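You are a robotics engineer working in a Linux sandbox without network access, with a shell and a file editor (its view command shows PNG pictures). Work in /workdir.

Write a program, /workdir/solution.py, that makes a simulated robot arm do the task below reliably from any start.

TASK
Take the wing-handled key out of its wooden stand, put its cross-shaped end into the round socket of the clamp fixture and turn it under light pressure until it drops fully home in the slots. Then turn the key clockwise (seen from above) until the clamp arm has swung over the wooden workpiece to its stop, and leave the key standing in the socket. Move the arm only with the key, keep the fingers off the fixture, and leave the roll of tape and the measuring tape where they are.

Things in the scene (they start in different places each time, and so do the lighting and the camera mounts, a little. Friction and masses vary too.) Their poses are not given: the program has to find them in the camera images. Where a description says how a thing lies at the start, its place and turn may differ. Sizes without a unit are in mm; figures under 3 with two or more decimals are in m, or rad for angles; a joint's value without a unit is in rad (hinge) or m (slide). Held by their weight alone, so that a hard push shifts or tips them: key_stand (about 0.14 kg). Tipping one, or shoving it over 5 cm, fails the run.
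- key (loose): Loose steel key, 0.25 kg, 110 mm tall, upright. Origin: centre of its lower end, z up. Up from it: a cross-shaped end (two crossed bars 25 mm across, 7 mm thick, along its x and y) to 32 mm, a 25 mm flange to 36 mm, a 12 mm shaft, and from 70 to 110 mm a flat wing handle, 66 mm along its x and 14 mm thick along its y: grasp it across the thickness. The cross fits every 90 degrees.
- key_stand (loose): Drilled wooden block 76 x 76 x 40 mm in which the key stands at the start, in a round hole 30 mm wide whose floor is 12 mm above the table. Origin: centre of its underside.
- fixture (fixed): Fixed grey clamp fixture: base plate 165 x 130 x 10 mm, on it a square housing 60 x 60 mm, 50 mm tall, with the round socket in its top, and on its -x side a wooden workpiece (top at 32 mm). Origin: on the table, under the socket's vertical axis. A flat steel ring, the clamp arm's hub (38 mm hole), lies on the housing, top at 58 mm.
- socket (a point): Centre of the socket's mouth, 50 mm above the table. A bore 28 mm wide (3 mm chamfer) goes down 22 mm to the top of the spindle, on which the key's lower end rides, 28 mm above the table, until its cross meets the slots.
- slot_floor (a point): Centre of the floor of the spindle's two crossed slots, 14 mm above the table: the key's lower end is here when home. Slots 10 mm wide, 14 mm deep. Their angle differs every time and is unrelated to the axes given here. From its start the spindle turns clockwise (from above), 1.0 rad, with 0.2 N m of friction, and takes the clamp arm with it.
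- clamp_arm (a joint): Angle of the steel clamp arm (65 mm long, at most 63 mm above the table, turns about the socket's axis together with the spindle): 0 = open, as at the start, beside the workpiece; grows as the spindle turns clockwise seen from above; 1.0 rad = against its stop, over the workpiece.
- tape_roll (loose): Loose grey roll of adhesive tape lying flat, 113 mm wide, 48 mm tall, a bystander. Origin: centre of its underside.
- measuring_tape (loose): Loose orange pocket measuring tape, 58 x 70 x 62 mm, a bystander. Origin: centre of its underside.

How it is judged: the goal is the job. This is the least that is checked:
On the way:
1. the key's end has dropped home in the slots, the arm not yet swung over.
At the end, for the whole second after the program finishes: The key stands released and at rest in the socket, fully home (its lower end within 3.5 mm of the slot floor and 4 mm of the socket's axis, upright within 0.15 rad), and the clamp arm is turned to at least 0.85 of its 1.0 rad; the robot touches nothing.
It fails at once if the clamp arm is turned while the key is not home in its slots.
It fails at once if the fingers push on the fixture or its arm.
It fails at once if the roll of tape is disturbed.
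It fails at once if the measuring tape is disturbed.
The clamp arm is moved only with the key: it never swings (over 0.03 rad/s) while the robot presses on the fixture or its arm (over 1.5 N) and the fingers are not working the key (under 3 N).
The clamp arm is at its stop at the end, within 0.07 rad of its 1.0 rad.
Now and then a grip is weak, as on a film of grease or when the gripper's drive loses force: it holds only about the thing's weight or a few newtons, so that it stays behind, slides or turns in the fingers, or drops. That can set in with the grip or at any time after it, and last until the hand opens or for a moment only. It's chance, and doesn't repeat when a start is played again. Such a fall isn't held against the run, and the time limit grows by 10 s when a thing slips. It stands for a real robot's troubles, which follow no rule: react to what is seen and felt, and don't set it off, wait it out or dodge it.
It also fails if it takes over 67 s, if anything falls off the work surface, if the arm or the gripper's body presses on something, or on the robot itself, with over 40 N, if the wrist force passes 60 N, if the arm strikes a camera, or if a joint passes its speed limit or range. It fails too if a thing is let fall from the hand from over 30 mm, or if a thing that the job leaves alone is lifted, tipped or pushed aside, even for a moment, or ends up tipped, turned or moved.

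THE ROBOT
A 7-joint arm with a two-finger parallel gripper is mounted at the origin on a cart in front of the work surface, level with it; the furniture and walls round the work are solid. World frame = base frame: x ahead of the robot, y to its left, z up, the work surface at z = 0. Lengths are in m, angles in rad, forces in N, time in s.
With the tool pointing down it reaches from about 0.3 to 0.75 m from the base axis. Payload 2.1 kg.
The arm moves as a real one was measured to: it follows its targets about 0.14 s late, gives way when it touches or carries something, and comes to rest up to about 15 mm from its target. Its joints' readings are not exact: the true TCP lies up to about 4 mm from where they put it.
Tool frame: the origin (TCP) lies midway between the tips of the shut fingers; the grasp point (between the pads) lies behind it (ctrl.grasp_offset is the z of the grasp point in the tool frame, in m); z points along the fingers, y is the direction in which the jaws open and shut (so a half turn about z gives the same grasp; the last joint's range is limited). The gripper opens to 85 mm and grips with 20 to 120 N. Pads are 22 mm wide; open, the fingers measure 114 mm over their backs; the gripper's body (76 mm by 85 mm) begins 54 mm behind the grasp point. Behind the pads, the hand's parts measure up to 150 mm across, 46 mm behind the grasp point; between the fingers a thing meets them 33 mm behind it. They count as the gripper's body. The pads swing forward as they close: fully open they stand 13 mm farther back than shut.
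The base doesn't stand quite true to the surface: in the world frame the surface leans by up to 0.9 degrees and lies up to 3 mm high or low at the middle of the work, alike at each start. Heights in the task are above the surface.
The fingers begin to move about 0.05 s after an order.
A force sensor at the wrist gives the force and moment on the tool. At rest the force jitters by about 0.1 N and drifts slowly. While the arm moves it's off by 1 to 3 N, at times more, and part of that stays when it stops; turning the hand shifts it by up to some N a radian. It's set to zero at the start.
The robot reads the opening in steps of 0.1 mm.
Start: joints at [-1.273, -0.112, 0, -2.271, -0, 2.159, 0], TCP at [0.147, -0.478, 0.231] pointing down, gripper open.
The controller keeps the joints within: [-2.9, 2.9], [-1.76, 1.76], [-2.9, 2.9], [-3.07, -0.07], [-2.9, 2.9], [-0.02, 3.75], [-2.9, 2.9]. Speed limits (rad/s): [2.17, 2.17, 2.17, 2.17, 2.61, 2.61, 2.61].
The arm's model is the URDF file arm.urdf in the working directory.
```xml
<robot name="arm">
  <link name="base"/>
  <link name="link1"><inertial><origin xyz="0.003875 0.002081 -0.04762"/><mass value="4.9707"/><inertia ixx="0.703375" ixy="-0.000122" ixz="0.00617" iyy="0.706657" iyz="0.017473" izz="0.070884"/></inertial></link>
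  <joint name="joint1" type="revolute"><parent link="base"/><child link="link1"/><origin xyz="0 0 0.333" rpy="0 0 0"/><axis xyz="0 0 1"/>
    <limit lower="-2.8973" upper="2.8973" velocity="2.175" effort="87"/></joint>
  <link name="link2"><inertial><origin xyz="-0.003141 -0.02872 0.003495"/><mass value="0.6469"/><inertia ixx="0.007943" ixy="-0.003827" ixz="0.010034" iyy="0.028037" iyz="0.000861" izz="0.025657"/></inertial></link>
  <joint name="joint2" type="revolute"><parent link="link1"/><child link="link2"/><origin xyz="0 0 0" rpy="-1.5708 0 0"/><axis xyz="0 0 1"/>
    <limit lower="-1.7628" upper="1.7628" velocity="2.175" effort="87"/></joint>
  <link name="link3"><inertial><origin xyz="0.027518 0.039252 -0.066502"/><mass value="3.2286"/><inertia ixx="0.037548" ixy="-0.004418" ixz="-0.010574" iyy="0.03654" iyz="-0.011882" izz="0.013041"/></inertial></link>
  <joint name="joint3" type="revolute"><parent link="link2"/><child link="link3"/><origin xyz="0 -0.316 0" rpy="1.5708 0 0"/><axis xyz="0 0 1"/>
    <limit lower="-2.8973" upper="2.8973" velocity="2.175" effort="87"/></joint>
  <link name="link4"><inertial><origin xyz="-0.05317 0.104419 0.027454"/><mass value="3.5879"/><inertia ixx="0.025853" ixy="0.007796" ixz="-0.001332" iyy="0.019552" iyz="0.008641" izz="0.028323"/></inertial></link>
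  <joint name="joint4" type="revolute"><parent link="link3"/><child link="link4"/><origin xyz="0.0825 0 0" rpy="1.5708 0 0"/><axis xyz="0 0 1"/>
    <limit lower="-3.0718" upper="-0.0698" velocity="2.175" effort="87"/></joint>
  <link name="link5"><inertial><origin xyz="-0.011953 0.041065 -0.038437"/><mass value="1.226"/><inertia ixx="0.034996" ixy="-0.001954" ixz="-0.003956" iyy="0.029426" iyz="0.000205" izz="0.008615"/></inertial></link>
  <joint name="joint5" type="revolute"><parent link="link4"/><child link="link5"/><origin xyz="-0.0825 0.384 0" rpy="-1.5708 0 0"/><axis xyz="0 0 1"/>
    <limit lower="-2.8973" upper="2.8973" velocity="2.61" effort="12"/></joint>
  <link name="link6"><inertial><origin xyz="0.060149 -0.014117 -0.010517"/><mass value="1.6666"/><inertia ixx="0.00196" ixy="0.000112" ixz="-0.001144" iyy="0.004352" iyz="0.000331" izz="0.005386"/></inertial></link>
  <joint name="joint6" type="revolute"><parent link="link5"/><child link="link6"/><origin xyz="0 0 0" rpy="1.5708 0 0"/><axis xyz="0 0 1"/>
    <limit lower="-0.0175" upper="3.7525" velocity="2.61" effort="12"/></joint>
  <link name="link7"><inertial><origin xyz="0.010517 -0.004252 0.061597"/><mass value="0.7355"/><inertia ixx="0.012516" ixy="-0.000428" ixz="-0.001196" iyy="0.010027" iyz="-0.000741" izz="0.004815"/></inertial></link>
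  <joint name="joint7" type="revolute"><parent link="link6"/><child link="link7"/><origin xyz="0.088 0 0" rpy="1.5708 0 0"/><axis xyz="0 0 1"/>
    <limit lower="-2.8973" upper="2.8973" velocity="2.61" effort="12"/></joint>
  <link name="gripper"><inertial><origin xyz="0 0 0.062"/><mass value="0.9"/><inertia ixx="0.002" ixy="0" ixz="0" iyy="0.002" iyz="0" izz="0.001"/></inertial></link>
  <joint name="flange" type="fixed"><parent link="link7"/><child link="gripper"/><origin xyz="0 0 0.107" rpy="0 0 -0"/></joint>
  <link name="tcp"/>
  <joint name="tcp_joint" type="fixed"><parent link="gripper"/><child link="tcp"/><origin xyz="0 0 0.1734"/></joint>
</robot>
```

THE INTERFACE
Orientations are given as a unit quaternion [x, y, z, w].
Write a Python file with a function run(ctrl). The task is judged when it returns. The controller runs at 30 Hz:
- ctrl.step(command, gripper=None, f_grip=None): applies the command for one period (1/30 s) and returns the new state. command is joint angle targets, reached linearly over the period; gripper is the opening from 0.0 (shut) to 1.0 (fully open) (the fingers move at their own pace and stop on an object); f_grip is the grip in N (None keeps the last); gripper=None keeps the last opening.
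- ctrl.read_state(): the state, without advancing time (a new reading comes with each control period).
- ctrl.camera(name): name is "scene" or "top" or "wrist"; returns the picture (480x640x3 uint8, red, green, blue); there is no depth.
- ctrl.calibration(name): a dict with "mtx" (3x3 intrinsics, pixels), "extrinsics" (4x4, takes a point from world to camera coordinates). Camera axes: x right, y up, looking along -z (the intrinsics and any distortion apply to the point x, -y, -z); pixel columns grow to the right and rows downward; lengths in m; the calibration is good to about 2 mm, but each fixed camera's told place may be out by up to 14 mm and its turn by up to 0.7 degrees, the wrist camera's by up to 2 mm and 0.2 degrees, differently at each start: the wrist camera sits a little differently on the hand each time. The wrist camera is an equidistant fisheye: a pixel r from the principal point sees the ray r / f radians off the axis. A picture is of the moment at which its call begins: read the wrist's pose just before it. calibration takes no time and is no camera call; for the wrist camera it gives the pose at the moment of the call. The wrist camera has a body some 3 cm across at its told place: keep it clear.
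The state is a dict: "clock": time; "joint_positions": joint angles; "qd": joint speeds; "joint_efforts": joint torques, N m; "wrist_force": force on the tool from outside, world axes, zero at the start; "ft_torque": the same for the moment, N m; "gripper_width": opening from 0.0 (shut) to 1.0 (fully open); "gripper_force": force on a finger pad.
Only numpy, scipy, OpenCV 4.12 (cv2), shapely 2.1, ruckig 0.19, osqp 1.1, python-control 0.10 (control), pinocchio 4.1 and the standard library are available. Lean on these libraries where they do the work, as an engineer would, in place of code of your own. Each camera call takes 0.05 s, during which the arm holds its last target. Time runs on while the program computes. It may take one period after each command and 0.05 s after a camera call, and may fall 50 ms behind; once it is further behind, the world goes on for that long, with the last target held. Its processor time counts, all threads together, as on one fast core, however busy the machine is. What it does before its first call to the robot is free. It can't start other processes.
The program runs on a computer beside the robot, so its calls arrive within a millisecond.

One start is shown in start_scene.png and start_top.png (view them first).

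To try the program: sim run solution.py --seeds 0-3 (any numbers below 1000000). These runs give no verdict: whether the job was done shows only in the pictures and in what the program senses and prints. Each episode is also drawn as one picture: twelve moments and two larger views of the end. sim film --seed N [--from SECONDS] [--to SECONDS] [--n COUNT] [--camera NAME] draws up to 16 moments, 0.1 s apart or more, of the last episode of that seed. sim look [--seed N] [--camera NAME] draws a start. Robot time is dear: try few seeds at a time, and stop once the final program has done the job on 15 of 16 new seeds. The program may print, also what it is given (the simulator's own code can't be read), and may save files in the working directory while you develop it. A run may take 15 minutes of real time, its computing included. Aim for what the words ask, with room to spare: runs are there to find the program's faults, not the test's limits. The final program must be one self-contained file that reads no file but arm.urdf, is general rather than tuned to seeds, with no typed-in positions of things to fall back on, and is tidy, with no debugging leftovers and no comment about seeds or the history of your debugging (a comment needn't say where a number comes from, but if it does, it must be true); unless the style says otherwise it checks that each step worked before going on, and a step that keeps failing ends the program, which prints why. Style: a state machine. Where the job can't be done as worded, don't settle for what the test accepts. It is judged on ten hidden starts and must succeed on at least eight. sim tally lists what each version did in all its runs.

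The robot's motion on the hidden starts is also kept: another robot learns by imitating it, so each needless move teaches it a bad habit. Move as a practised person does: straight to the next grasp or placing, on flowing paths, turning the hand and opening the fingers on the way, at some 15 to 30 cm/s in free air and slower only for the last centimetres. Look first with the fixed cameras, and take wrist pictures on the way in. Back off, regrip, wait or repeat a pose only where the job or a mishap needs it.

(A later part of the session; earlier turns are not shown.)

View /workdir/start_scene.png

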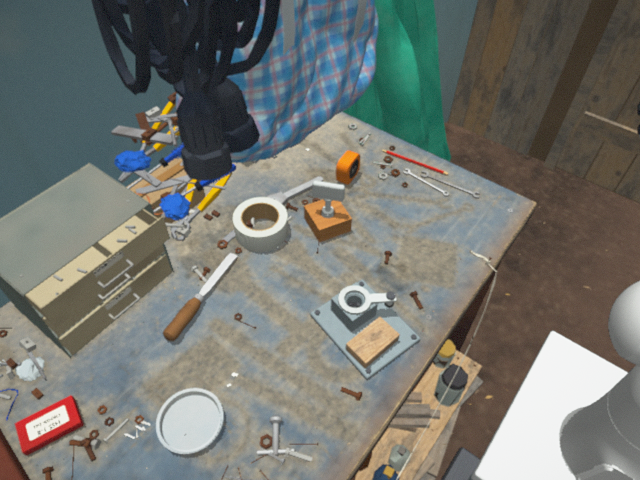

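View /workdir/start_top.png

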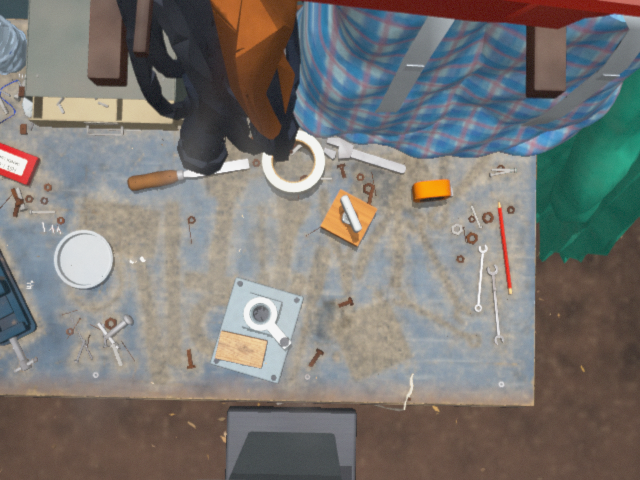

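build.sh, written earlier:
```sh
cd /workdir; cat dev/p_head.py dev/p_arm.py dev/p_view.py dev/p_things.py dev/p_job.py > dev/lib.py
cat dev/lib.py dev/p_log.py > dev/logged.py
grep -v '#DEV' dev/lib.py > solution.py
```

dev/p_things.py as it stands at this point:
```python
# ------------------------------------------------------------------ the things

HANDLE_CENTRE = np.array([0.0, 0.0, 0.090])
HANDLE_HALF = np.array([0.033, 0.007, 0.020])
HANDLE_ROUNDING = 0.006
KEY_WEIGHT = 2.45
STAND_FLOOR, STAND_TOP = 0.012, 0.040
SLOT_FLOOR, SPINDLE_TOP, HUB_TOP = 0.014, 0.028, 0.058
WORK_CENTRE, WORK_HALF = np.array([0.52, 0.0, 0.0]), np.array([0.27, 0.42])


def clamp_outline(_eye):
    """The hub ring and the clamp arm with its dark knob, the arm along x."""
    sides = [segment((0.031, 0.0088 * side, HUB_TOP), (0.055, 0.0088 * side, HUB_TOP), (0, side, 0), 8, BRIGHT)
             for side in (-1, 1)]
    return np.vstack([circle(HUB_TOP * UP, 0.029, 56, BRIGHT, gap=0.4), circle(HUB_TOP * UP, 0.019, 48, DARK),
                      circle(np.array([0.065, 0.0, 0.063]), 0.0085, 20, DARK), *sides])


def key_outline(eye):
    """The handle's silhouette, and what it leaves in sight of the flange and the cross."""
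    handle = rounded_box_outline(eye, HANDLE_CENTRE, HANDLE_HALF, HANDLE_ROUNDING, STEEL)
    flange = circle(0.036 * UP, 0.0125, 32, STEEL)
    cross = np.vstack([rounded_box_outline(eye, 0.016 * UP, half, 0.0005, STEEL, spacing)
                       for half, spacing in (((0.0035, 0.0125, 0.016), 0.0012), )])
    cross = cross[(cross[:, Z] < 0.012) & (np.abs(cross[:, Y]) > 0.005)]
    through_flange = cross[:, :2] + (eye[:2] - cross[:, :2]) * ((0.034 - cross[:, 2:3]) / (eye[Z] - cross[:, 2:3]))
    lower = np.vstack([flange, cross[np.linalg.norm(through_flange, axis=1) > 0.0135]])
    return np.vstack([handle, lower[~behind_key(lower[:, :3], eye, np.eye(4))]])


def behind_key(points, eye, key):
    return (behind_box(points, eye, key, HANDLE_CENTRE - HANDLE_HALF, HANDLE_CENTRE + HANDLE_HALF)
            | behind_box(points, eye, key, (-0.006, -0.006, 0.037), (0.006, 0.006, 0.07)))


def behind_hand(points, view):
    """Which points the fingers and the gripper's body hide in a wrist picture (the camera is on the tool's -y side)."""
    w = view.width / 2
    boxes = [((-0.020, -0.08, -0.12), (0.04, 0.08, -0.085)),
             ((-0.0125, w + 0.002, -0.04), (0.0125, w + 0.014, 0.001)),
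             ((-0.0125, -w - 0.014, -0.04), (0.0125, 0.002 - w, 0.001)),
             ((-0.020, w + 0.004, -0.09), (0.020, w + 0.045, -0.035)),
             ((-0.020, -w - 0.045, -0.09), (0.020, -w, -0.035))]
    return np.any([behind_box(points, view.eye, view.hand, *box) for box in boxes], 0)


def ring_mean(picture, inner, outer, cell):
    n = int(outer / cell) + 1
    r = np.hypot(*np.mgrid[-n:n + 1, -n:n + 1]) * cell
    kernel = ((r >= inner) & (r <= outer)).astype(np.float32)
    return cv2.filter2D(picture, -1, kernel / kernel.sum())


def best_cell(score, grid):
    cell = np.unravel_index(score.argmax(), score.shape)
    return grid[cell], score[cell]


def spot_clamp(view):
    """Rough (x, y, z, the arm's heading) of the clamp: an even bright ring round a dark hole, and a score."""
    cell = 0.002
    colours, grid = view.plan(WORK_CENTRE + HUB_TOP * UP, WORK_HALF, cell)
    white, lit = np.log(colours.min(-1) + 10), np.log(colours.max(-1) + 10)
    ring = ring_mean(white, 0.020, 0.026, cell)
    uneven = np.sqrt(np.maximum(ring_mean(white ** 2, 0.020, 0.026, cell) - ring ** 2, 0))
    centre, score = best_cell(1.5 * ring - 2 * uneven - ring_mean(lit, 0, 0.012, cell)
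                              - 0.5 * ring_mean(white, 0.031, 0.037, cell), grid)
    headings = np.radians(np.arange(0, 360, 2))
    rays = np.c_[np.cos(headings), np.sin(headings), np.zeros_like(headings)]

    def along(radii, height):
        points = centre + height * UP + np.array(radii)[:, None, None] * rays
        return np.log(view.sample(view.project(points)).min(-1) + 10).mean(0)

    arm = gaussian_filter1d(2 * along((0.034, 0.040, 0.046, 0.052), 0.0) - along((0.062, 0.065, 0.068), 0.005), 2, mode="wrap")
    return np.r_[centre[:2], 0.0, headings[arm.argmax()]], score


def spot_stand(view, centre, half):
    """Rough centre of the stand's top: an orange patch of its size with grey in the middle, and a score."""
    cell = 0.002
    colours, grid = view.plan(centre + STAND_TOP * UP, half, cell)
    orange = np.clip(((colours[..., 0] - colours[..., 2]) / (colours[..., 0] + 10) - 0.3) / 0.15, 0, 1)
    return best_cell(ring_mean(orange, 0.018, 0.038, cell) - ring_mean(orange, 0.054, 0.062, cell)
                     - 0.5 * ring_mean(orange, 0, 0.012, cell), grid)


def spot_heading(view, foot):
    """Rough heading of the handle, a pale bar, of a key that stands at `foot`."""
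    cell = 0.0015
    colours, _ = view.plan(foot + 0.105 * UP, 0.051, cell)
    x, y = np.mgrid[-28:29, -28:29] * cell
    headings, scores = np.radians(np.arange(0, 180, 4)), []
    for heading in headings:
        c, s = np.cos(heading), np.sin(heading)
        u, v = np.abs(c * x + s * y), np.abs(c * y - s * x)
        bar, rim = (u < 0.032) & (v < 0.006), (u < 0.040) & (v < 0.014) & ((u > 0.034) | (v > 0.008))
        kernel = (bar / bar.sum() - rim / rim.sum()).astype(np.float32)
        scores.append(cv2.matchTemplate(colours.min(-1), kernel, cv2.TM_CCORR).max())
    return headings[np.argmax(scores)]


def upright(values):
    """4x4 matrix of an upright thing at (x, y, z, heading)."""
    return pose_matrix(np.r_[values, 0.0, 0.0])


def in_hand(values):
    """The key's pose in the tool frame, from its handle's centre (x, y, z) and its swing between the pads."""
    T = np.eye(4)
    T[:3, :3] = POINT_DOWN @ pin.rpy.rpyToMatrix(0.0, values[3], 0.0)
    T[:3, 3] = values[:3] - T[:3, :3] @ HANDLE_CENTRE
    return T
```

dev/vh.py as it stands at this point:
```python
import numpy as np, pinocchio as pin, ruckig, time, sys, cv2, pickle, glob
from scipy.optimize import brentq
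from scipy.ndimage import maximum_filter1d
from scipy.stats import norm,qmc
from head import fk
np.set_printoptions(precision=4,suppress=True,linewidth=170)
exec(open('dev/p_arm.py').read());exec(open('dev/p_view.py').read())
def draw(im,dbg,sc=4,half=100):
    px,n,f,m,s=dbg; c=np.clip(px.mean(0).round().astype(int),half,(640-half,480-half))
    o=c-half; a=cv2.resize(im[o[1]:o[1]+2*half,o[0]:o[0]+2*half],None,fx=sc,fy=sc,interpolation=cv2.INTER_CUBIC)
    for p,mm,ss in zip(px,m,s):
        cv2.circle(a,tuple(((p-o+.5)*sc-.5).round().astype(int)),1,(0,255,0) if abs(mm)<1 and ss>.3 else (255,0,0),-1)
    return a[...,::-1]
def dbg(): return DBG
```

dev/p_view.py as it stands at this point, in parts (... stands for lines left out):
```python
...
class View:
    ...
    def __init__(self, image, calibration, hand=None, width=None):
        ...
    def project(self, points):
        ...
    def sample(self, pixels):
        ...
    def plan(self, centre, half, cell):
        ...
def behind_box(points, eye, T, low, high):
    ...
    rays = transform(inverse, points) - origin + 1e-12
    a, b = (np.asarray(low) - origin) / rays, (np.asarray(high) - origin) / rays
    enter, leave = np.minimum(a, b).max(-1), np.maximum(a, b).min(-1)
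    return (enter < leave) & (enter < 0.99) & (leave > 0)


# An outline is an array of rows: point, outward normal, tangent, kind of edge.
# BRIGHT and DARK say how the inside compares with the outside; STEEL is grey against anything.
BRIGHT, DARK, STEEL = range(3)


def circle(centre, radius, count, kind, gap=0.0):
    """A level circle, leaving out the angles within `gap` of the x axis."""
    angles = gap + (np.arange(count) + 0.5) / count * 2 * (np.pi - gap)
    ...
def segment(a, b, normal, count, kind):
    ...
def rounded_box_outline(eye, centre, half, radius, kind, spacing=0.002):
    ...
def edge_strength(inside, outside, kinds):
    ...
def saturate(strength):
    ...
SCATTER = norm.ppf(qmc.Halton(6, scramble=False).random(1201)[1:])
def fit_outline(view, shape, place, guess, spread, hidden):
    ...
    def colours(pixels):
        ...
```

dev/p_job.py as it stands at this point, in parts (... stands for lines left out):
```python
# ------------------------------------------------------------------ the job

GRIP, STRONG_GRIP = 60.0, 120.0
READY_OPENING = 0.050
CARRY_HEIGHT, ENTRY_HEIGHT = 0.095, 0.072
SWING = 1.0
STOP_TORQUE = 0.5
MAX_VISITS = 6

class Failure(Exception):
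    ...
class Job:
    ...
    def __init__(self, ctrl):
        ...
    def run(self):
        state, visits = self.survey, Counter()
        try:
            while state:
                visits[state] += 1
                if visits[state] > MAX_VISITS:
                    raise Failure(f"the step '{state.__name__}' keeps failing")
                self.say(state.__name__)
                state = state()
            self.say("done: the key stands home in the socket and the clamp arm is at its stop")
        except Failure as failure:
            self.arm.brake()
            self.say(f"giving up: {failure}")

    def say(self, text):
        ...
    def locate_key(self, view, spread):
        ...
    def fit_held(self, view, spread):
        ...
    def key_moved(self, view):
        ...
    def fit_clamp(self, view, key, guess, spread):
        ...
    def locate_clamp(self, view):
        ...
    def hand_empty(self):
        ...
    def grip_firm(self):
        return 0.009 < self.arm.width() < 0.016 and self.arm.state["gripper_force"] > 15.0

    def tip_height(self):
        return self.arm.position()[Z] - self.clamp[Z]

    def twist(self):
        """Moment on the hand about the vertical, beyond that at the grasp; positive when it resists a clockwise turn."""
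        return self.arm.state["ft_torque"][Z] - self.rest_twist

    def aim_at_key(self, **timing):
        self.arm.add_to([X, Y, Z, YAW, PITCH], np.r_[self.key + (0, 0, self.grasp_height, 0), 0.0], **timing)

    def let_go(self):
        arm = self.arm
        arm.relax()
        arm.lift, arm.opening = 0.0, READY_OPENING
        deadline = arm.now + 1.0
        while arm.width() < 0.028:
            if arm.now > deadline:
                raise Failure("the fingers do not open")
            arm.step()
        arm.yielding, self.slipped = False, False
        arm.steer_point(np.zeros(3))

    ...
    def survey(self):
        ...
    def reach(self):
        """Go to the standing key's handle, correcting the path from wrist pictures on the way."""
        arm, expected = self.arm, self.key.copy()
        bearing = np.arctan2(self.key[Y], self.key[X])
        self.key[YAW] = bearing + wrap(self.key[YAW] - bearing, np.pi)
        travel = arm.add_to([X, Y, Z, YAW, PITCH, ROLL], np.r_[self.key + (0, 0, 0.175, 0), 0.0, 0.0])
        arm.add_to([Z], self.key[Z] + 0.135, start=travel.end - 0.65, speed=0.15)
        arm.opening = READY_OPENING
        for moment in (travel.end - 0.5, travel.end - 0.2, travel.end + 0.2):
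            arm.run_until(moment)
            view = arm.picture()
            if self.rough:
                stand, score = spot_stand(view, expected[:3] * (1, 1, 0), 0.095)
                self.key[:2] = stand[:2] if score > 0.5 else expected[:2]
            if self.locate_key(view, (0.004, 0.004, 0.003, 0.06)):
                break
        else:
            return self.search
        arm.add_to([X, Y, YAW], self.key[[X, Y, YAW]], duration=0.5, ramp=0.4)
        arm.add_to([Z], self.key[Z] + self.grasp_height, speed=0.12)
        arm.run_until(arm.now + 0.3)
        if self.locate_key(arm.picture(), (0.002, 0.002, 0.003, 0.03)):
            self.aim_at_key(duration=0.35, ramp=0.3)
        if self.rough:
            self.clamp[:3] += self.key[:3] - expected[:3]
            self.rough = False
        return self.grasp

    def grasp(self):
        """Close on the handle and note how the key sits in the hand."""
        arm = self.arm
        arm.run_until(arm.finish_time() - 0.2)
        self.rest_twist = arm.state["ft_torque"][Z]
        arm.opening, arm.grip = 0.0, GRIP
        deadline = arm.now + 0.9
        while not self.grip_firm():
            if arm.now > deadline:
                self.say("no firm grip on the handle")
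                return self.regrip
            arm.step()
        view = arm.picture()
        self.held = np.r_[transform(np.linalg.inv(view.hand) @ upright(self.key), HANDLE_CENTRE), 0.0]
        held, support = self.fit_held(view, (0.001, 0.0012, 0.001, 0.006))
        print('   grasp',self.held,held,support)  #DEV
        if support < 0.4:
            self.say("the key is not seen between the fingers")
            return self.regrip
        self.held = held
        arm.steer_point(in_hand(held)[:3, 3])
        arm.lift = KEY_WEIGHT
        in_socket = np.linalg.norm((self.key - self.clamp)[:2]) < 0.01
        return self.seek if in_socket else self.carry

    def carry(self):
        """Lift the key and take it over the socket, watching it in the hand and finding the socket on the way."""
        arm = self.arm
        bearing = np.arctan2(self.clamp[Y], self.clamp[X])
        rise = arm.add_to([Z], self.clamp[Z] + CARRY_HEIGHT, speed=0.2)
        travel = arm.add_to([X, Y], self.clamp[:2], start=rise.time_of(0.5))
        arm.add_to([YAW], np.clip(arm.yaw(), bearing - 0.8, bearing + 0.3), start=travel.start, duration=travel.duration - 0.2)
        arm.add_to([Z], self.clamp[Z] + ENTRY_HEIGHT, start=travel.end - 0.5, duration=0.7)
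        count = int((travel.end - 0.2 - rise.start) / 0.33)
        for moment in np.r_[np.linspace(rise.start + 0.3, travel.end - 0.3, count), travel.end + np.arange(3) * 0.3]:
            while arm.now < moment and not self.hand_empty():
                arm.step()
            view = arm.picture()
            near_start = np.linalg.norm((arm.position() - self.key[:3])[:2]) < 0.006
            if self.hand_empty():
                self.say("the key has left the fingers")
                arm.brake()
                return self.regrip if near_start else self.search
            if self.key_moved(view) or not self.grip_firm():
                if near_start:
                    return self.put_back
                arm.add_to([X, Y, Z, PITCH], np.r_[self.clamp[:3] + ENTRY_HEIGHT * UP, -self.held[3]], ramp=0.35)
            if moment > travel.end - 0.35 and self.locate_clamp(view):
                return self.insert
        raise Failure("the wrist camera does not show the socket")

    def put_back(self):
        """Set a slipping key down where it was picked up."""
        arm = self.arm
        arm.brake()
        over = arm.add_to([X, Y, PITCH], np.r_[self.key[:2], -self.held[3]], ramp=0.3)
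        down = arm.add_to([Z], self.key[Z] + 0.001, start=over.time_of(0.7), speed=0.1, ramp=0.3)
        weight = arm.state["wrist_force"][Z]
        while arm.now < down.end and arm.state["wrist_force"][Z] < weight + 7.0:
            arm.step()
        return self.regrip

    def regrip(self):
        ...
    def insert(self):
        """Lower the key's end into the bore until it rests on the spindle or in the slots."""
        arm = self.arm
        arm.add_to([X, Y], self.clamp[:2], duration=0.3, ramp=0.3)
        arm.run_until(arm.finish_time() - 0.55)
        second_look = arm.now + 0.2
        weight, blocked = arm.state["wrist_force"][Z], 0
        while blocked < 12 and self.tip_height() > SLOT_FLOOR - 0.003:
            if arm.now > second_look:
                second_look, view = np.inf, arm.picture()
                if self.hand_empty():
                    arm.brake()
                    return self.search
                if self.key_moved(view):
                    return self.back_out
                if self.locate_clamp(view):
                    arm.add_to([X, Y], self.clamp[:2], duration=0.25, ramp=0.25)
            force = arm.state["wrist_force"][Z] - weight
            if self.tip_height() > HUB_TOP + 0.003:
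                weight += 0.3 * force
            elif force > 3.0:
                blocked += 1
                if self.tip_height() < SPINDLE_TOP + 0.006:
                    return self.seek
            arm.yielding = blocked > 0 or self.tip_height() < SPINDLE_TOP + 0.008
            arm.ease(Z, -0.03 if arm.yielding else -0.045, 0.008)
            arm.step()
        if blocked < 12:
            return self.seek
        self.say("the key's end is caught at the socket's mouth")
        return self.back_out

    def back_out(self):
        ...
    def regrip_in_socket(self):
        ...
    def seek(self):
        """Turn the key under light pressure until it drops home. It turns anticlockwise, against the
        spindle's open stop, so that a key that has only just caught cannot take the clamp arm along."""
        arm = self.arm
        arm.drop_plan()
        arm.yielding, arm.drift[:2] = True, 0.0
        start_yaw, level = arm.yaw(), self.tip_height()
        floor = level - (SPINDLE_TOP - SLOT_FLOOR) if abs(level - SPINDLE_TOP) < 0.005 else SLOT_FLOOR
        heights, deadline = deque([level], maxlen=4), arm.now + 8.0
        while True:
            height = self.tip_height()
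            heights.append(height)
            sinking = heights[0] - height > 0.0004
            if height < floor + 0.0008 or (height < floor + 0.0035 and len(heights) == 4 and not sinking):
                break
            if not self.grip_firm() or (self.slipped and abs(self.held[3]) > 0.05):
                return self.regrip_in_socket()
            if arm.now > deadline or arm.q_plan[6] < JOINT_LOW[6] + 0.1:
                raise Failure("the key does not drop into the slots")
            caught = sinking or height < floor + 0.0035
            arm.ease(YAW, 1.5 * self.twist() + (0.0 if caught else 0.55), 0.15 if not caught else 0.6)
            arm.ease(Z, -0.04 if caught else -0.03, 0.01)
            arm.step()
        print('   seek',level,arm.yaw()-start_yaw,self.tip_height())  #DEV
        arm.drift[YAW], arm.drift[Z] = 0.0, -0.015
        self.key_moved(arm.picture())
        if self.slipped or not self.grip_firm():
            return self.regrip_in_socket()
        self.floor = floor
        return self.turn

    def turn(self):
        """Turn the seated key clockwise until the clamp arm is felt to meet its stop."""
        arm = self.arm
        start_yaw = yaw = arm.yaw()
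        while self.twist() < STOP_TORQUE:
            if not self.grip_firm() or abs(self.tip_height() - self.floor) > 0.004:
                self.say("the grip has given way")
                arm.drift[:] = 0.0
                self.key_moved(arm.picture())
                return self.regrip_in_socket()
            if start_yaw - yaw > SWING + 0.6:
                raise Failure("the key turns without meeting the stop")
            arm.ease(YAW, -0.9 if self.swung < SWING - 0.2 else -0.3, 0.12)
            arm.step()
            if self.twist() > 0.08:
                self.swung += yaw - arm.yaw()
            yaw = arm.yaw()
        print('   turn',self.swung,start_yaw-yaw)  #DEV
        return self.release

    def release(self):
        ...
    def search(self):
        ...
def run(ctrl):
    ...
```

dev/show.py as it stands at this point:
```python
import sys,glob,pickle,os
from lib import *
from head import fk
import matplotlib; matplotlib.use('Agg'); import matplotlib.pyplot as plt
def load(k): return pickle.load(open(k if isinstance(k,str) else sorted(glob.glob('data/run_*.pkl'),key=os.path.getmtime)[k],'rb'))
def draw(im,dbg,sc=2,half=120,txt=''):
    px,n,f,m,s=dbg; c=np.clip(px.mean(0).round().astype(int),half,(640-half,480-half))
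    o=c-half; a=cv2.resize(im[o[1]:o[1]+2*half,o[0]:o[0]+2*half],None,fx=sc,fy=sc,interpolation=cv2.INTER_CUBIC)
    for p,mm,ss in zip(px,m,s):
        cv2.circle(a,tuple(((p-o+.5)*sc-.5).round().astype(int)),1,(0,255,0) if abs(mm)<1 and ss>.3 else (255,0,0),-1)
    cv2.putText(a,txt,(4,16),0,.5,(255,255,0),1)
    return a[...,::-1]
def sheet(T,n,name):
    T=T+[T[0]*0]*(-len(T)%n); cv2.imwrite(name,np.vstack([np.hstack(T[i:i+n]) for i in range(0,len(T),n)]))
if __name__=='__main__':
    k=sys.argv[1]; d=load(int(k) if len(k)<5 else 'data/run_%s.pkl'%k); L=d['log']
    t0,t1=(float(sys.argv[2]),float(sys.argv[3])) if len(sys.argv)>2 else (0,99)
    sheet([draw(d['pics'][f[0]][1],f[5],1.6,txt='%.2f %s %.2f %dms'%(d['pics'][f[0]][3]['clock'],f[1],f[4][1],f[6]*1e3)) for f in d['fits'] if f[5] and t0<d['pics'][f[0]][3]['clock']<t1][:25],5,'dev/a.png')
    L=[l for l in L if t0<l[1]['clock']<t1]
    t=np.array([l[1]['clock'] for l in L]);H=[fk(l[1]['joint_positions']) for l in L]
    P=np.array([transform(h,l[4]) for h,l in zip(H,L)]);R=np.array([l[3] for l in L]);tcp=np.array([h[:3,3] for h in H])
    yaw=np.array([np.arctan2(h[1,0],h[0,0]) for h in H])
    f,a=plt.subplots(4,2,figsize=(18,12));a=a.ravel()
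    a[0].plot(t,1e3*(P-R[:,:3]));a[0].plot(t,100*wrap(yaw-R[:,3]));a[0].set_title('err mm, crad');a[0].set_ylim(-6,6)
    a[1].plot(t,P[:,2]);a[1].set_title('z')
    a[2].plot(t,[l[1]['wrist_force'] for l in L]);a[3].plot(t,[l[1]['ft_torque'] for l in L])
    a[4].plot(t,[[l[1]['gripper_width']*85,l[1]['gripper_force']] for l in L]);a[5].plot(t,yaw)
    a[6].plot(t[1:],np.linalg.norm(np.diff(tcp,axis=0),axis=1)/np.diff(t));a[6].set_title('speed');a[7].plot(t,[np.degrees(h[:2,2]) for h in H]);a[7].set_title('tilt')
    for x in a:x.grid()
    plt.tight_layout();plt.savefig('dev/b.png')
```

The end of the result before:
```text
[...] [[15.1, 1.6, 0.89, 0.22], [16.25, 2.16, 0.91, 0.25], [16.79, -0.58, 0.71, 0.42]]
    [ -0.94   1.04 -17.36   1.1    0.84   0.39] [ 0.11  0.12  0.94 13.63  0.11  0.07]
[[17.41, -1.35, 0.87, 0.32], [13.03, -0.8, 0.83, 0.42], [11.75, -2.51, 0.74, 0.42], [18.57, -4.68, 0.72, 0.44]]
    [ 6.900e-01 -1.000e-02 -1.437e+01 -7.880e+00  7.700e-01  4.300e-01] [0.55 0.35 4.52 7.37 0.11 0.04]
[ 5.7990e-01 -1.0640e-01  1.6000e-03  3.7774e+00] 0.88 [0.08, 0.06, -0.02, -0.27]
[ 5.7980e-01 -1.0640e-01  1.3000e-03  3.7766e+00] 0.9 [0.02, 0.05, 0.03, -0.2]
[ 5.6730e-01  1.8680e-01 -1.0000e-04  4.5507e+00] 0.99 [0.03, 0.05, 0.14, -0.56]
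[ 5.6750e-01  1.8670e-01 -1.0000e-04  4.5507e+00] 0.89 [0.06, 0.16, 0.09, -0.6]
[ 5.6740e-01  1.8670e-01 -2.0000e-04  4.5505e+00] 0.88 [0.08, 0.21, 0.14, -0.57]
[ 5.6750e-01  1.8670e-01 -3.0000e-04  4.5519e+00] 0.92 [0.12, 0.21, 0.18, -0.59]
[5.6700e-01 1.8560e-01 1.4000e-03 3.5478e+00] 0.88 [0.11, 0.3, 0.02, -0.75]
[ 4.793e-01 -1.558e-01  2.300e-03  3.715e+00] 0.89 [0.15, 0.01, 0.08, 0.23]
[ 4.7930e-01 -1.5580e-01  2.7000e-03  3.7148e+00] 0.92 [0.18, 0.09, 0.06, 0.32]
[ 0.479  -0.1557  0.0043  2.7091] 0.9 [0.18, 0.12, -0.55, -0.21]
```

```bash
cd /workdir; python3 - <<'E'
s=open('dev/p_things.py').read()
a=s.index('def spot_stand');b=s.index('def spot_heading')
s=s[:a]+'''def spot_stand(view, centre, half):
    """Rough (x, y, z, heading) of the stand: an orange square of its size with grey in the middle, and a score."""
    cell = 0.002
    colours, grid = view.plan(centre + STAND_TOP * UP, half, cell)
    orange = np.clip(((colours[..., 0] - colours[..., 2]) / (colours[..., 0] + 10) - 0.3) / 0.15, 0, 1)
    top, score = best_cell(ring_mean(orange, 0.018, 0.038, cell) - ring_mean(orange, 0.054, 0.062, cell)
                           - 0.5 * ring_mean(orange, 0, 0.012, cell), grid)
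    offsets = (grid - top)[..., :2] @ (1, 1j)
    corners = offsets[(np.abs(offsets) > 0.038) & (np.abs(offsets) < 0.054) & (orange > 0.5)]
    return np.r_[top - STAND_TOP * UP, np.angle(-np.sum(corners ** 4)) / 4], score


'''+s[b:]
s=s.replace('''def key_outline(eye):''','''def stand_outline(_eye):
    """The edges of the stand's top."""
    sides = np.array([(1, 0, 0), (0, 1, 0), (-1, 0, 0), (0, -1, 0)])
    return np.vstack([segment(*(STAND_TOP * UP + 0.038 * side + end * np.cross(UP, side) for end in (-0.035, 0.035)),
                              side, 20, ANY) for side in sides])


def key_outline(eye):''').replace('STEEL','ANY').replace('0.0088 * side','0.0086 * side')
s=s.replace('''    cross = np.vstack([rounded_box_outline(eye, 0.016 * UP, half, 0.0005, ANY, spacing)
                       for half, spacing in (((0.0035, 0.0125, 0.016), 0.0012), )])
''','''    cross = rounded_box_outline(eye, 0.016 * UP, (0.0035, 0.0125, 0.016), 0.0005, ANY, spacing=0.0012)
''')
open('dev/p_things.py','w').write(s)
s=open('dev/p_view.py').read()
s=s.replace("; STEEL is grey against anything.","; ANY is a change of brightness or hue.").replace('STEEL','ANY')
open('dev/p_view.py','w').write(s)
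E
sh dev/build.sh; cat > dev/cal2.py <<'E'
from show import *
import lib
for k in range(3):
    d=load(k)
    for i in (1,2):
        n,im,c,st=d['pics'][i]; v=View(im,c,fk(st['joint_positions']),st['gripper_width']*.085)
        key=d['fits'][i-1][4][0]
        s,sc=spot_stand(v,key[:3]*[1,1,0],.095)
        x,su,e=fit_outline(v,stand_outline,upright,s,[.004,.004,.004,.1],lambda p:behind_hand(p,v)|behind_key(p,v.eye,upright(np.r_[s[:3]+.012*UP,key[3]])))
        print(k,s.round(4),round(sc,2),x.round(4),su.round(2),e.round(4),key.round(4))
E
python3 dev/cal2.py
```

```text
0 [0.426  0.0705 0.     0.6474] 0.78 [0.4253 0.0679 0.0021 0.6543] 1.0 [0.0001 0.0001 0.0007 0.0046] [ 0.426   0.0685  0.0136 -1.1277]
0 [0.4232 0.0672 0.     0.6386] 0.83 [0.423  0.0692 0.0015 0.6543] 0.85 [0.0001 0.0002 0.0008 0.0049] [ 0.4252  0.0672  0.0133 -1.1216]
1 [0.4281 0.0183 0.     0.1679] 0.81 [0.4287 0.0205 0.0045 0.1386] 0.98 [0.0004 0.0003 0.0011 0.0073] [0.4301 0.0223 0.014  0.9764]
1 [0.4297 0.0199 0.     0.145 ] 0.8 [0.4293 0.0217 0.0024 0.1333] 0.99 [0.0002 0.0002 0.0006 0.0049] [0.4297 0.0219 0.0153 0.9775]
2 [0.5766 0.2236 0.     0.2244] 0.76 [0.5759 0.221  0.0018 0.2434] 0.94 [0.0002 0.0001 0.0008 0.0058] [ 0.5766  0.2216  0.0153 -0.6194]
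2 [0.5751 0.2217 0.     0.2767] 0.81 [0.5766 0.2212 0.0018 0.2461] 0.99 [0.0002 0.0002 0.0006 0.0048] [ 0.5771  0.2217  0.0138 -0.6125]
```

```bash
cd /workdir; python3 - <<'E'
s=open('dev/p_things.py').read()
a=s.index('def spot_stand');b=s.index('def spot_heading')
s=s[:a]+'''def spot_stand(view, centre, half):
    """Rough centre of the stand's top: an orange patch of its size with grey in the middle, and a score."""
    cell = 0.002
    colours, grid = view.plan(centre + STAND_TOP * UP, half, cell)
    orange = np.clip(((colours[..., 0] - colours[..., 2]) / (colours[..., 0] + 10) - 0.3) / 0.15, 0, 1)
    return best_cell(ring_mean(orange, 0.018, 0.038, cell) - ring_mean(orange, 0.054, 0.062, cell)
                     - 0.5 * ring_mean(orange, 0, 0.012, cell), grid)


'''+s[b:]
a=s.index('def stand_outline');b=s.index('def key_outline')
s=s[:a]+s[b:]
s=s.replace("HANDLE_ROUNDING = 0.006","HANDLE_ROUNDING = 0.0055")
open('dev/p_things.py','w').write(s)

s=open('dev/p_job.py').read()
def rep(a,b):
    global s
    assert s.count(a)==1,(a,s.count(a))
    s=s.replace(a,b)
rep("GRIP, STRONG_GRIP = 60.0, 120.0","GRIP, STRONG_GRIP = 50.0, 120.0\nSENSOR_TO_TIP = 0.245")
rep('''        return 0.009 < self.arm.width() < 0.016 and self.arm.state["gripper_force"] > 15.0
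''','''        return 0.009 < self.arm.width() < 0.016 and self.arm.state["gripper_force"] > 15.0

    def hold(self):
        """One period with the key in hand, gripping harder if the pads' force fades; says whether the grip is firm."""
        self.arm.step()
        if self.arm.state["gripper_force"] < 0.7 * GRIP:
            self.arm.grip = STRONG_GRIP
        return self.grip_firm()

    def give_way(self):
        """Drift sideways with the force on the key's end, which the moments show more cleanly than the forces."""
        moment = self.arm.state["ft_torque"] - self.rest_moment
        force = np.array([-moment[Y], moment[X]]) / SENSOR_TO_TIP
        size = np.linalg.norm(force) + 1e-9
        self.arm.drift[:2] += 0.5 * (force / size * np.clip(0.008 * (size - 0.3), 0, 0.008) - self.arm.drift[:2])
''')
rep('self.arm.state["ft_torque"][Z] - self.rest_twist','self.arm.state["ft_torque"][Z] - self.rest_moment[Z]')
rep('self.rest_twist = arm.state["ft_torque"][Z]','self.rest_moment = arm.state["ft_torque"].copy()')
rep("arm.lift, arm.opening = 0.0, READY_OPENING","arm.lift, arm.opening, arm.grip = 0.0, READY_OPENING, GRIP")
rep('''            while arm.now < moment and not self.hand_empty():
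                arm.step()
            view = arm.picture()
            near_start = np.linalg.norm((arm.position() - self.key[:3])[:2]) < 0.006
''','''            while arm.now < moment and self.hold():
                pass
            near_start = np.linalg.norm((arm.position() - self.key[:3])[:2]) < 0.006
            if near_start and not self.grip_firm():
                self.say("the grip is weak")
                return self.put_back
            view = arm.picture()
''')
rep('''            if self.key_moved(view) or not self.grip_firm():
''','''            if self.key_moved(view):
''')
rep('''        arm.brake()
        over =''','''        arm.brake()
        self.key_moved(arm.picture())
        over =''')
rep('''        while arm.now < down.end and arm.state["wrist_force"][Z] < weight + 7.0:''','''        while arm.now < down.end and arm.state["wrist_force"][Z] < weight + 7.0 and not self.hand_empty():''')
rep('''                weight += 0.3 * force
''','''                weight += 0.3 * force
                self.rest_moment += 0.3 * (arm.state["ft_torque"] - self.rest_moment)
''')
rep("if self.tip_height() < SPINDLE_TOP + 0.006:","if self.tip_height() < SPINDLE_TOP + 0.008:")
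rep('''            arm.yielding = blocked > 0 or self.tip_height() < SPINDLE_TOP + 0.008
            arm.ease(Z, -0.03 if arm.yielding else -0.045, 0.008)
            arm.step()
        if blocked < 12:''','''            arm.yielding = blocked > 0 or self.tip_height() < SPINDLE_TOP + 0.010
            if self.tip_height() < HUB_TOP:
                self.give_way()
            arm.ease(Z, -0.035 if arm.yielding else -0.05, 0.008)
            self.hold()
        if blocked < 20:''')
rep("while blocked < 12 and","while blocked < 20 and")
rep("arm.yielding, arm.drift[:2] = True, 0.0","arm.yielding = True")
rep('''        floor = level - (SPINDLE_TOP - SLOT_FLOOR) if abs(level - SPINDLE_TOP) < 0.005 else SLOT_FLOOR
''','''        on_spindle = level > (SPINDLE_TOP + SLOT_FLOOR) / 2
        floor = level - (SPINDLE_TOP - SLOT_FLOOR) if on_spindle else SLOT_FLOOR
        near_floor = floor + (0.003 if on_spindle else 0.007)
''')
rep("if height < floor + 0.0008 or (height < floor + 0.0035 and len(heights) == 4 and not sinking):","if height < floor + (0.0008 if on_spindle else -0.004) or (height < near_floor and len(heights) == 4 and not sinking):")
rep("caught = sinking or height < floor + 0.0035","caught = sinking or height < near_floor")
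rep('''-0.03, 0.01)
            arm.step()''','''-0.03, 0.01)
            self.give_way()
            self.hold()''')
rep("self.floor = floor","self.floor = self.tip_height()")
rep('''0.12)
            arm.step()''','''0.12)
            self.give_way()
            self.hold()''')
rep("if self.twist() > 0.08:","if self.twist() > 0.14:")
open('dev/p_job.py','w').write(s)
E
cat > dev/slips.py <<'E'
from show import *
for f in sorted(glob.glob('data/run_*.pkl'),key=os.path.getmtime)[-int(sys.argv[1]):]:
    L=load(f)['log'];out=[];last=None
    for l in L:
        s=l[1];g=s['gripper_force']
        if l[2]==0 and (last is None or abs(g-last)>0.25*last+2): out.append('%.2f:%.0f(%.1f)'%(s['clock'],g,s['gripper_width']*85));last=g
    print(f,' '.join(out))
E
sh dev/build.sh; sim run dev/logged.py --seeds 1,3,4,5,6,7 | grep -v -e '^       held' -e '^            \[' ; python3 dev/slips.py 6
```

```text
seed 1: ran (12.23 s, 0.08 s of it while the program computed)
  peaks (forces smoothed over 0.04 s; joint_speed as a share of its limit): {'wrist_N': 8.72, 'joint_speed': 0.39}
  printed:
      0.0 s  survey
      0.1 s  reach
       key [0.4304 0.0225 0.0127 0.9748] 0.8699186991869918 [0.0005 0.0004 0.0014 0.0054]
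       key [0.4298 0.022  0.0143 0.9751] 0.923728813559322 [0.0002 0.0002 0.0009 0.004 ]
      2.7 s  grasp
       grasp [-0.0012 -0.0008 -0.0178  0.    ] [-0.0006  0.0011 -0.0179  0.0054] 0.9342105263157895
      3.6 s  carry
       clamp [0.5673 0.1867 0.0001 4.5515] 0.9032258064516129 [0.0002 0.0002 0.001  0.0053]
      5.3 s  insert
       clamp [0.5675 0.1867 0.0001 4.552 ] 0.9042553191489362 [0.0002 0.0002 0.0009 0.005 ]
      6.3 s  seek
       seek 0.028676086137382192 0.646911464127176 0.014561384199568763
      8.1 s  turn
       turn 1.046789025616477 1.110695292316993
      9.8 s  release
       key [0.5675 0.1858 0.0155 0.2011] 0.7456140350877193 [0.0005 0.0001 0.0012 0.0059]
     10.9 s  clamp arm at 1.00 rad, key's end 15 mm above the table
        [0.5671 0.1856 0.001  3.549 ] 0.8928571428571429 [0.0002 0.0002 0.0009 0.0047]
     10.9 s  done: the key stands home in the socket and the clamp arm is at its stop
    /workdir/data/run_215760352.pkl
seed 3: ran (13.1 s, 0.1 s of it while the program computed)
  peaks (forces smoothed over 0.04 s; joint_speed as a share of its limit): {'wrist_N': 10.68, 'joint_speed': 0.55}
  printed:
      0.0 s  survey
      0.1 s  reach
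       key [ 0.5196 -0.1827  0.0127  1.0367] 0.8130081300813008 [0.0006 0.0005 0.0016 0.0057]
       key [ 0.5181 -0.1841  0.0164  1.0296] 0.9026548672566371 [0.0002 0.0003 0.0009 0.0037]
      2.3 s  grasp
       grasp [-0.0004 -0.0007 -0.018   0.    ] [-0.0006 -0.0004 -0.0182  0.0042] 0.8378378378378378
      3.2 s  carry
       clamp [0.4988 0.0953 0.0015 4.22  ] 0.8315789473684211 [0.0003 0.0002 0.0012 0.0057]
      5.1 s  insert
       clamp [0.4989 0.0952 0.002  4.218 ] 0.8191489361702128 [0.0003 0.0002 0.0012 0.0054]
      6.2 s  seek
       seek 0.028036144551885044 1.0978751777831504 0.014267596365887711
      8.8 s  turn
       turn 1.067827520712829 1.1311476204191773
     10.7 s  release
       key [0.4995 0.0955 0.0159 0.5   ] 0.584070796460177 [0.0005 0.0002 0.0012 0.0057]
     11.8 s  clamp arm at 1.00 rad, key's end 14 mm above the table
        [0.4987 0.0949 0.0025 3.2151] 0.9099099099099099 [0.0002 0.0002 0.0009 0.0049]
     11.8 s  done: the key stands home in the socket and the clamp arm is at its stop
    /workdir/data/run_215763513.pkl
seed 4: ran (14.04 s, 0.09 s of it while the program computed)
  peaks (forces smoothed over 0.04 s; joint_speed as a share of its limit): {'wrist_N': 10.64, 'joint_speed': 0.38}
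  printed:
      0.0 s  survey
      0.1 s  reach
       key [ 0.6341 -0.1965  0.0109  0.7818] 0.8455284552845529 [0.0007 0.0003 0.0015 0.0055]
       key [ 0.6331 -0.1972  0.0137  0.778 ] 0.9741379310344828 [0.0003 0.0002 0.001  0.0039]
      2.6 s  grasp
       grasp [-0.0007 -0.0005 -0.0183  0.    ] [-0.0007 -0.0003 -0.0183  0.004 ] 0.8783783783783784
      3.6 s  carry
       clamp [ 0.4968  0.1327 -0.0013  4.1704] 0.6578947368421053 [0.0002 0.0002 0.0011 0.0053]
      5.7 s  insert
       clamp [ 0.497   0.1327 -0.0016  4.1674] 0.84375 [0.0002 0.0002 0.0011 0.0048]
      6.8 s  seek
       seek 0.028103210278921376 1.2341615813462825 0.014120749784603301
      9.7 s  turn
       turn 1.0800729012228587 1.169241755746711
     11.6 s  release
       key [0.4973 0.1328 0.0136 0.7416] 0.7948717948717948 [0.0004 0.0002 0.0013 0.0049]
     12.7 s  clamp arm at 1.00 rad, key's end 15 mm above the table
        [ 0.4969  0.1327 -0.0014  3.165 ] 0.7692307692307693 [0.0002 0.0002 0.0009 0.0052]
     12.7 s  done: the key stands home in the socket and the clamp arm is at its stop
    /workdir/data/run_215765290.pkl
seed 5: ran (12.47 s, 0.09 s of it while the program computed)
  peaks (forces smoothed over 0.04 s; joint_speed as a share of its limit): {'wrist_N': 9.38, 'joint_speed': 0.4}
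  printed:
      0.0 s  survey
      0.1 s  reach
       key [ 0.6304 -0.2176  0.0149 -1.1971] 0.9523809523809523 [0.0003 0.0002 0.0015 0.0068]
       key [ 0.6305 -0.218   0.0148 -1.1995] 0.9545454545454546 [0.0001 0.0003 0.001  0.0039]
      2.6 s  grasp
       grasp [-0.0001  0.0007 -0.0183  0.    ] [ 0.0005 -0.0008 -0.0179 -0.0011] 0.7428571428571429
      3.5 s  carry
       clamp [0.4648 0.0775 0.0005 3.9486] 0.7983193277310925 [0.0002 0.0002 0.0009 0.0048]
      5.6 s  insert
       clamp [ 0.4649  0.0775 -0.0001  3.9508] 0.9157894736842105 [0.0002 0.0002 0.0008 0.0047]
      6.7 s  seek
       seek 0.027611612738161193 0.43821955191515016 0.013516785262978904
      8.0 s  turn
       turn 1.1354195892174606 1.1997565561890884
     10.0 s  release
       key [ 0.4655  0.0765  0.0138 -1.2777] 0.8235294117647058 [0.0001 0.0004 0.001  0.005 ]
     11.2 s  clamp arm at 1.01 rad, key's end 14 mm above the table
        [0.4656 0.0769 0.0002 2.945 ] 0.7352941176470589 [0.0002 0.0003 0.0009 0.0052]
     11.2 s  done: the key stands home in the socket and the clamp arm is at its stop
    /workdir/data/run_215763469.pkl
seed 6: ran (12.32 s, 0.08 s of it while the program computed)
  peaks (forces smoothed over 0.04 s; joint_speed as a share of its limit): {'wrist_N': 9.97, 'joint_speed': 0.38}
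  printed:
      0.0 s  survey
      0.1 s  reach
       key [0.4712 0.1437 0.0132 0.1848] 0.8307692307692308 [0.0007 0.0003 0.0025 0.0139]
       key [0.4713 0.1435 0.0131 0.1891] 0.9292035398230089 [0.0003 0.0001 0.0012 0.0044]
      3.1 s  grasp
       grasp [-0.0012  0.0005 -0.0177  0.    ] [-0.0002 -0.0007 -0.0177  0.0038] 0.9142857142857143
      4.0 s  carry
       clamp [ 0.4708 -0.1643  0.0024  4.0358] 0.839622641509434 [0.0002 0.0002 0.001  0.0049]
      6.0 s  insert
       clamp [ 0.4707 -0.1643  0.0037  4.0346] 0.9560439560439561 [0.0002 0.0002 0.0008 0.0046]
      7.0 s  seek
       seek 0.02747562118190774 0.3461316875779715 0.013405671736417293
      8.1 s  turn
       turn 1.0397276639202093 1.1103545245962878
      9.9 s  release
       key [ 0.4706 -0.1647  0.0163 -0.7157] 0.6782608695652174 [0.0002 0.0004 0.0018 0.0059]
     11.0 s  clamp arm at 1.00 rad, key's end 13 mm above the table
        [ 0.4709 -0.1652  0.0046  3.0296] 0.9259259259259259 [0.0002 0.0002 0.0008 0.0046]
     11.0 s  done: the key stands home in the socket and the clamp arm is at its stop
    /workdir/data/run_215781406.pkl
seed 7: ran (13.59 s, 0.14 s of it while the program computed)
  peaks (forces smoothed over 0.04 s; joint_speed as a share of its limit): {'wrist_N': 9.91, 'joint_speed': 0.38}
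  printed:
      0.0 s  survey
      0.1 s  reach
       key [ 0.5547 -0.0911  0.0122  0.4899] 0.6666666666666666 [0.0009 0.0005 0.0027 0.0163]
       key [ 0.5538 -0.0918  0.015   0.3779] 0.9292035398230089 [0.0003 0.0001 0.0008 0.0041]
      2.6 s  grasp
       grasp [-0.0009 -0.0003 -0.0179  0.    ] [-0.0006  0.0004 -0.0181  0.0036] 0.8648648648648649
      3.6 s  carry
       clamp [0.5347 0.1027 0.0015 3.906 ] 0.8571428571428571 [0.0002 0.0002 0.0011 0.0059]
      5.1 s  insert
       clamp [0.535  0.1026 0.0009 3.9039] 0.7319587628865979 [0.0002 0.0002 0.0012 0.0049]
      6.2 s  seek
       seek 0.02809630011790904 1.3362356947968723 0.014604668525073174
      9.3 s  turn
       turn 1.0870281859704398 1.110434689882879
     11.1 s  release
       key [0.5355 0.1027 0.0159 0.6688] 0.8434782608695652 [0.0004 0.0002 0.0012 0.0057]
     12.3 s  clamp arm at 1.00 rad, key's end 15 mm above the table
        [0.5349 0.1026 0.0011 2.9014] 0.8598130841121495 [0.0002 0.0002 0.0009 0.0051]
     12.3 s  done: the key stands home in the socket and the clamp arm is at its stop
    /workdir/data/run_215785891.pkl
seed 1 drawn, picture: /workdir/pics/film_36_1.png
seed 3 drawn, picture: /workdir/pics/film_36_3.png
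seed 4 drawn, picture: /workdir/pics/film_36_4.png
seed 5 drawn, picture: /workdir/pics/film_36_5.png
seed 6 drawn, picture: /workdir/pics/film_36_6.png
seed 7 drawn, picture: /workdir/pics/film_36_7.png
6 run
data/run_215760352.pkl 3.27:0(50.0) 3.53:21(14.4) 3.57:81(13.4)
data/run_215763469.pkl 3.14:0(50.0) 3.41:45(14.9) 9.99:59(14.0)
data/run_215763513.pkl 2.85:0(50.0) 3.12:7(14.4) 3.15:67(13.4)
data/run_215765290.pkl 3.21:0(50.0) 3.48:48(14.9)
data/run_215781406.pkl 3.67:0(50.0) 3.93:46(14.7) 3.97:93(13.4)
data/run_215785891.pkl 3.17:0(50.0) 3.44:8(14.6) 3.48:93(13.4)
```

```bash
cd /workdir; cat > dev/neg.py <<'E'
from show import *
import lib
rng=np.random.default_rng(0);N=[];P=[];H=[]
for k in range(-6,0):
    d=load(k)
    for f in d['fits']:
        n,im,c,st=d['pics'][f[0]]; v=View(im,c,fk(st['joint_positions']),st['gripper_width']*.085)
        if f[1]!='key_outline': continue
        if v.width>.02:
            for _ in range(12):
                a=rng.uniform(0,6.3);g=f[4][0]+np.r_[np.array([np.cos(a),np.sin(a)])*rng.uniform(.03,.07),0,rng.uniform(-1.5,1.5)]
                x,s,e=fit_outline(v,key_outline,upright,g,[.004,.004,.003,.06],lambda p:behind_hand(p,v));N.append(s)
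                g=f[4][0]+rng.normal(size=4)*[.003,.003,.002,.05]
                x,s,e=fit_outline(v,key_outline,upright,g,[.004,.004,.003,.06],lambda p:behind_hand(p,v));P.append([s,*np.abs(x-f[4][0]),st['clock']])
        elif f[3][2]>.005: H.append([*(f[4][0]-f[2]),f[4][1]])
print('neg',np.percentile(N,[50,90,95,99,100]));P=np.array(P)
np.set_printoptions(precision=4,suppress=True)
print(np.percentile(P,[0,5,50,90,95,100],axis=0));print(P[P[:,1:3].max(1)>.002])
print(np.percentile(H,[0,5,50,95,100],axis=0))
E
python3 dev/neg.py
sed -i 's/if self.locate_key(arm.picture(), (0.002, 0.002, 0.003, 0.03)):/if self.locate_key(arm.picture(), (0.003, 0.003, 0.003, 0.06)):/' dev/p_job.py
sh dev/build.sh; sim run dev/logged.py --seeds 11,12,14,16,20,21,22,23 > dev/out.txt; grep -v -e '^       ' -e drawn dev/out.txt | grep -v -e ' survey' -e ' reach' -e printed ; python3 dev/slips.py 8
```

```text
neg [0.25098425 0.38348416 0.4088141  0.46888533 0.65168539]
[[ 0.5446  0.      0.      0.      0.      1.85  ]
 [ 0.6195  0.      0.      0.      0.0001  1.85  ]
 [ 0.8419  0.0001  0.0001  0.0005  0.0011  2.6041]
 [ 0.9537  0.0004  0.0003  0.0018  0.0045 12.1417]
 [ 0.9741  0.0006  0.0004  0.0024  0.0097 12.5917]
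 [ 0.9741  0.002   0.0009  0.0039  0.0265 12.5917]]
[[ 0.6435  0.002   0.0001  0.0036  0.0002 10.7833]]
[[-0.0007 -0.     -0.0021 -0.0378  0.5278]
 [-0.0001 -0.     -0.0003 -0.0058  0.6949]
 [ 0.      0.      0.      0.0019  0.8514]
 [ 0.0002  0.      0.0003  0.0058  0.9429]
 [ 0.0009  0.      0.0004  0.1278  0.9571]]
seed 11: ran (14.16 s, 0.09 s of it while the program computed)
  peaks (forces smoothed over 0.04 s; joint_speed as a share of its limit): {'wrist_N': 10.44, 'joint_speed': 0.38}
      3.4 s  grasp
      4.3 s  carry
      6.3 s  insert
      7.3 s  seek
      9.9 s  turn
     11.7 s  release
     12.9 s  clamp arm at 1.00 rad, key's end 15 mm above the table
     12.9 s  done: the key stands home in the socket and the clamp arm is at its stop
    /workdir/data/run_215901914.pkl
seed 12: ran (12.71 s, 0.06 s of it while the program computed)
  peaks (forces smoothed over 0.04 s; joint_speed as a share of its limit): {'wrist_N': 7.39, 'joint_speed': 0.39}
      3.5 s  grasp
      4.5 s  carry
      6.8 s  insert
      8.1 s  seek
      8.3 s  turn
     10.3 s  release
     11.4 s  clamp arm at 1.01 rad, key's end 15 mm above the table
     11.4 s  done: the key stands home in the socket and the clamp arm is at its stop
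    /workdir/data/run_215889387.pkl
seed 14: ran (12.21 s, 0.09 s of it while the program computed)
  peaks (forces smoothed over 0.04 s; joint_speed as a share of its limit): {'wrist_N': 7.61, 'joint_speed': 0.38}
      2.0 s  grasp
      2.9 s  carry
      5.3 s  insert
      6.3 s  seek
      8.1 s  turn
      9.8 s  release
     10.9 s  clamp arm at 1.00 rad, key's end 14 mm above the table
     10.9 s  done: the key stands home in the socket and the clamp arm is at its stop
    /workdir/data/run_215888626.pkl
seed 16: ran (12.25 s, 0.12 s of it while the program computed)
  peaks (forces smoothed over 0.04 s; joint_speed as a share of its limit): {'wrist_N': 9.13, 'joint_speed': 0.59}
      2.5 s  grasp
      3.5 s  carry
      5.3 s  insert
      6.4 s  seek
      8.1 s  turn
      9.8 s  release
     10.9 s  clamp arm at 1.00 rad, key's end 15 mm above the table
     10.9 s  done: the key stands home in the socket and the clamp arm is at its stop
    /workdir/data/run_215893669.pkl
seed 20: ran (14.97 s, 0.1 s of it while the program computed)
  peaks (forces smoothed over 0.04 s; joint_speed as a share of its limit): {'wrist_N': 13.36, 'joint_speed': 0.38}
      2.4 s  grasp
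      3.3 s  carry
      5.3 s  insert
      6.4 s  seek
      9.7 s  the key has moved in the fingers by 3 mm and 0.01 rad
      9.7 s  regrip
     10.0 s  grasp
     10.6 s  seek
     10.7 s  turn
     12.5 s  release
     13.7 s  clamp arm at 1.01 rad, key's end 14 mm above the table
     13.7 s  done: the key stands home in the socket and the clamp arm is at its stop
    /workdir/data/run_215918452.pkl
seed 21: ran (14.05 s, 0.13 s of it while the program computed)
  peaks (forces smoothed over 0.04 s; joint_speed as a share of its limit): {'wrist_N': 11.52, 'joint_speed': 0.38}
      3.1 s  grasp
      4.1 s  carry
      5.6 s  insert
      6.6 s  seek
      9.9 s  turn
     11.6 s  release
     12.8 s  clamp arm at 1.00 rad, key's end 14 mm above the table
     12.8 s  done: the key stands home in the socket and the clamp arm is at its stop
    /workdir/data/run_215913821.pkl
seed 22: ran (11.62 s, 0.09 s of it while the program computed)
  peaks (forces smoothed over 0.04 s; joint_speed as a share of its limit): {'wrist_N': 9.29, 'joint_speed': 0.37}
      2.5 s  grasp
      3.5 s  carry
      5.2 s  insert
      6.3 s  seek
      7.3 s  turn
      9.2 s  release
     10.3 s  clamp arm at 1.00 rad, key's end 11 mm above the table
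     10.3 s  done: the key stands home in the socket and the clamp arm is at its stop
    /workdir/data/run_215919072.pkl
seed 23: ran (12.57 s, 0.12 s of it while the program computed)
  peaks (forces smoothed over 0.04 s; joint_speed as a share of its limit): {'wrist_N': 8.58, 'joint_speed': 0.38}
      3.5 s  grasp
      4.5 s  carry
      6.5 s  insert
      7.5 s  seek
      8.4 s  turn
     10.1 s  release
     11.3 s  clamp arm at 1.01 rad, key's end 13 mm above the table
     11.3 s  done: the key stands home in the socket and the clamp arm is at its stop
    /workdir/data/run_215926501.pkl
8 run
data/run_215888626.pkl 2.58:0(50.0) 2.84:37(14.8) 2.88:83(13.4)
data/run_215889387.pkl 4.11:0(50.0) 4.38:5(14.4) 4.41:53(13.4)
data/run_215893669.pkl 3.10:0(50.0) 3.37:3(14.4) 3.40:50(13.4)
data/run_215901914.pkl 3.96:0(50.0) 4.22:47(14.9)
data/run_215913821.pkl 3.70:0(50.0) 3.97:7(14.4) 4.00:62(13.4)
data/run_215918452.pkl 2.95:0(50.0) 3.22:38(14.8) 3.25:67(13.3) 6.58:35(13.6) 6.65:22(13.7) 7.12:110(12.7) 10.22:0(50.0) 10.48:38(14.8) 10.52:89(13.4)
data/run_215919072.pkl 3.11:0(50.0) 3.38:47(14.9)
data/run_215926501.pkl 4.10:0(50.0) 4.37:4(14.4) 4.40:50(13.4)
```

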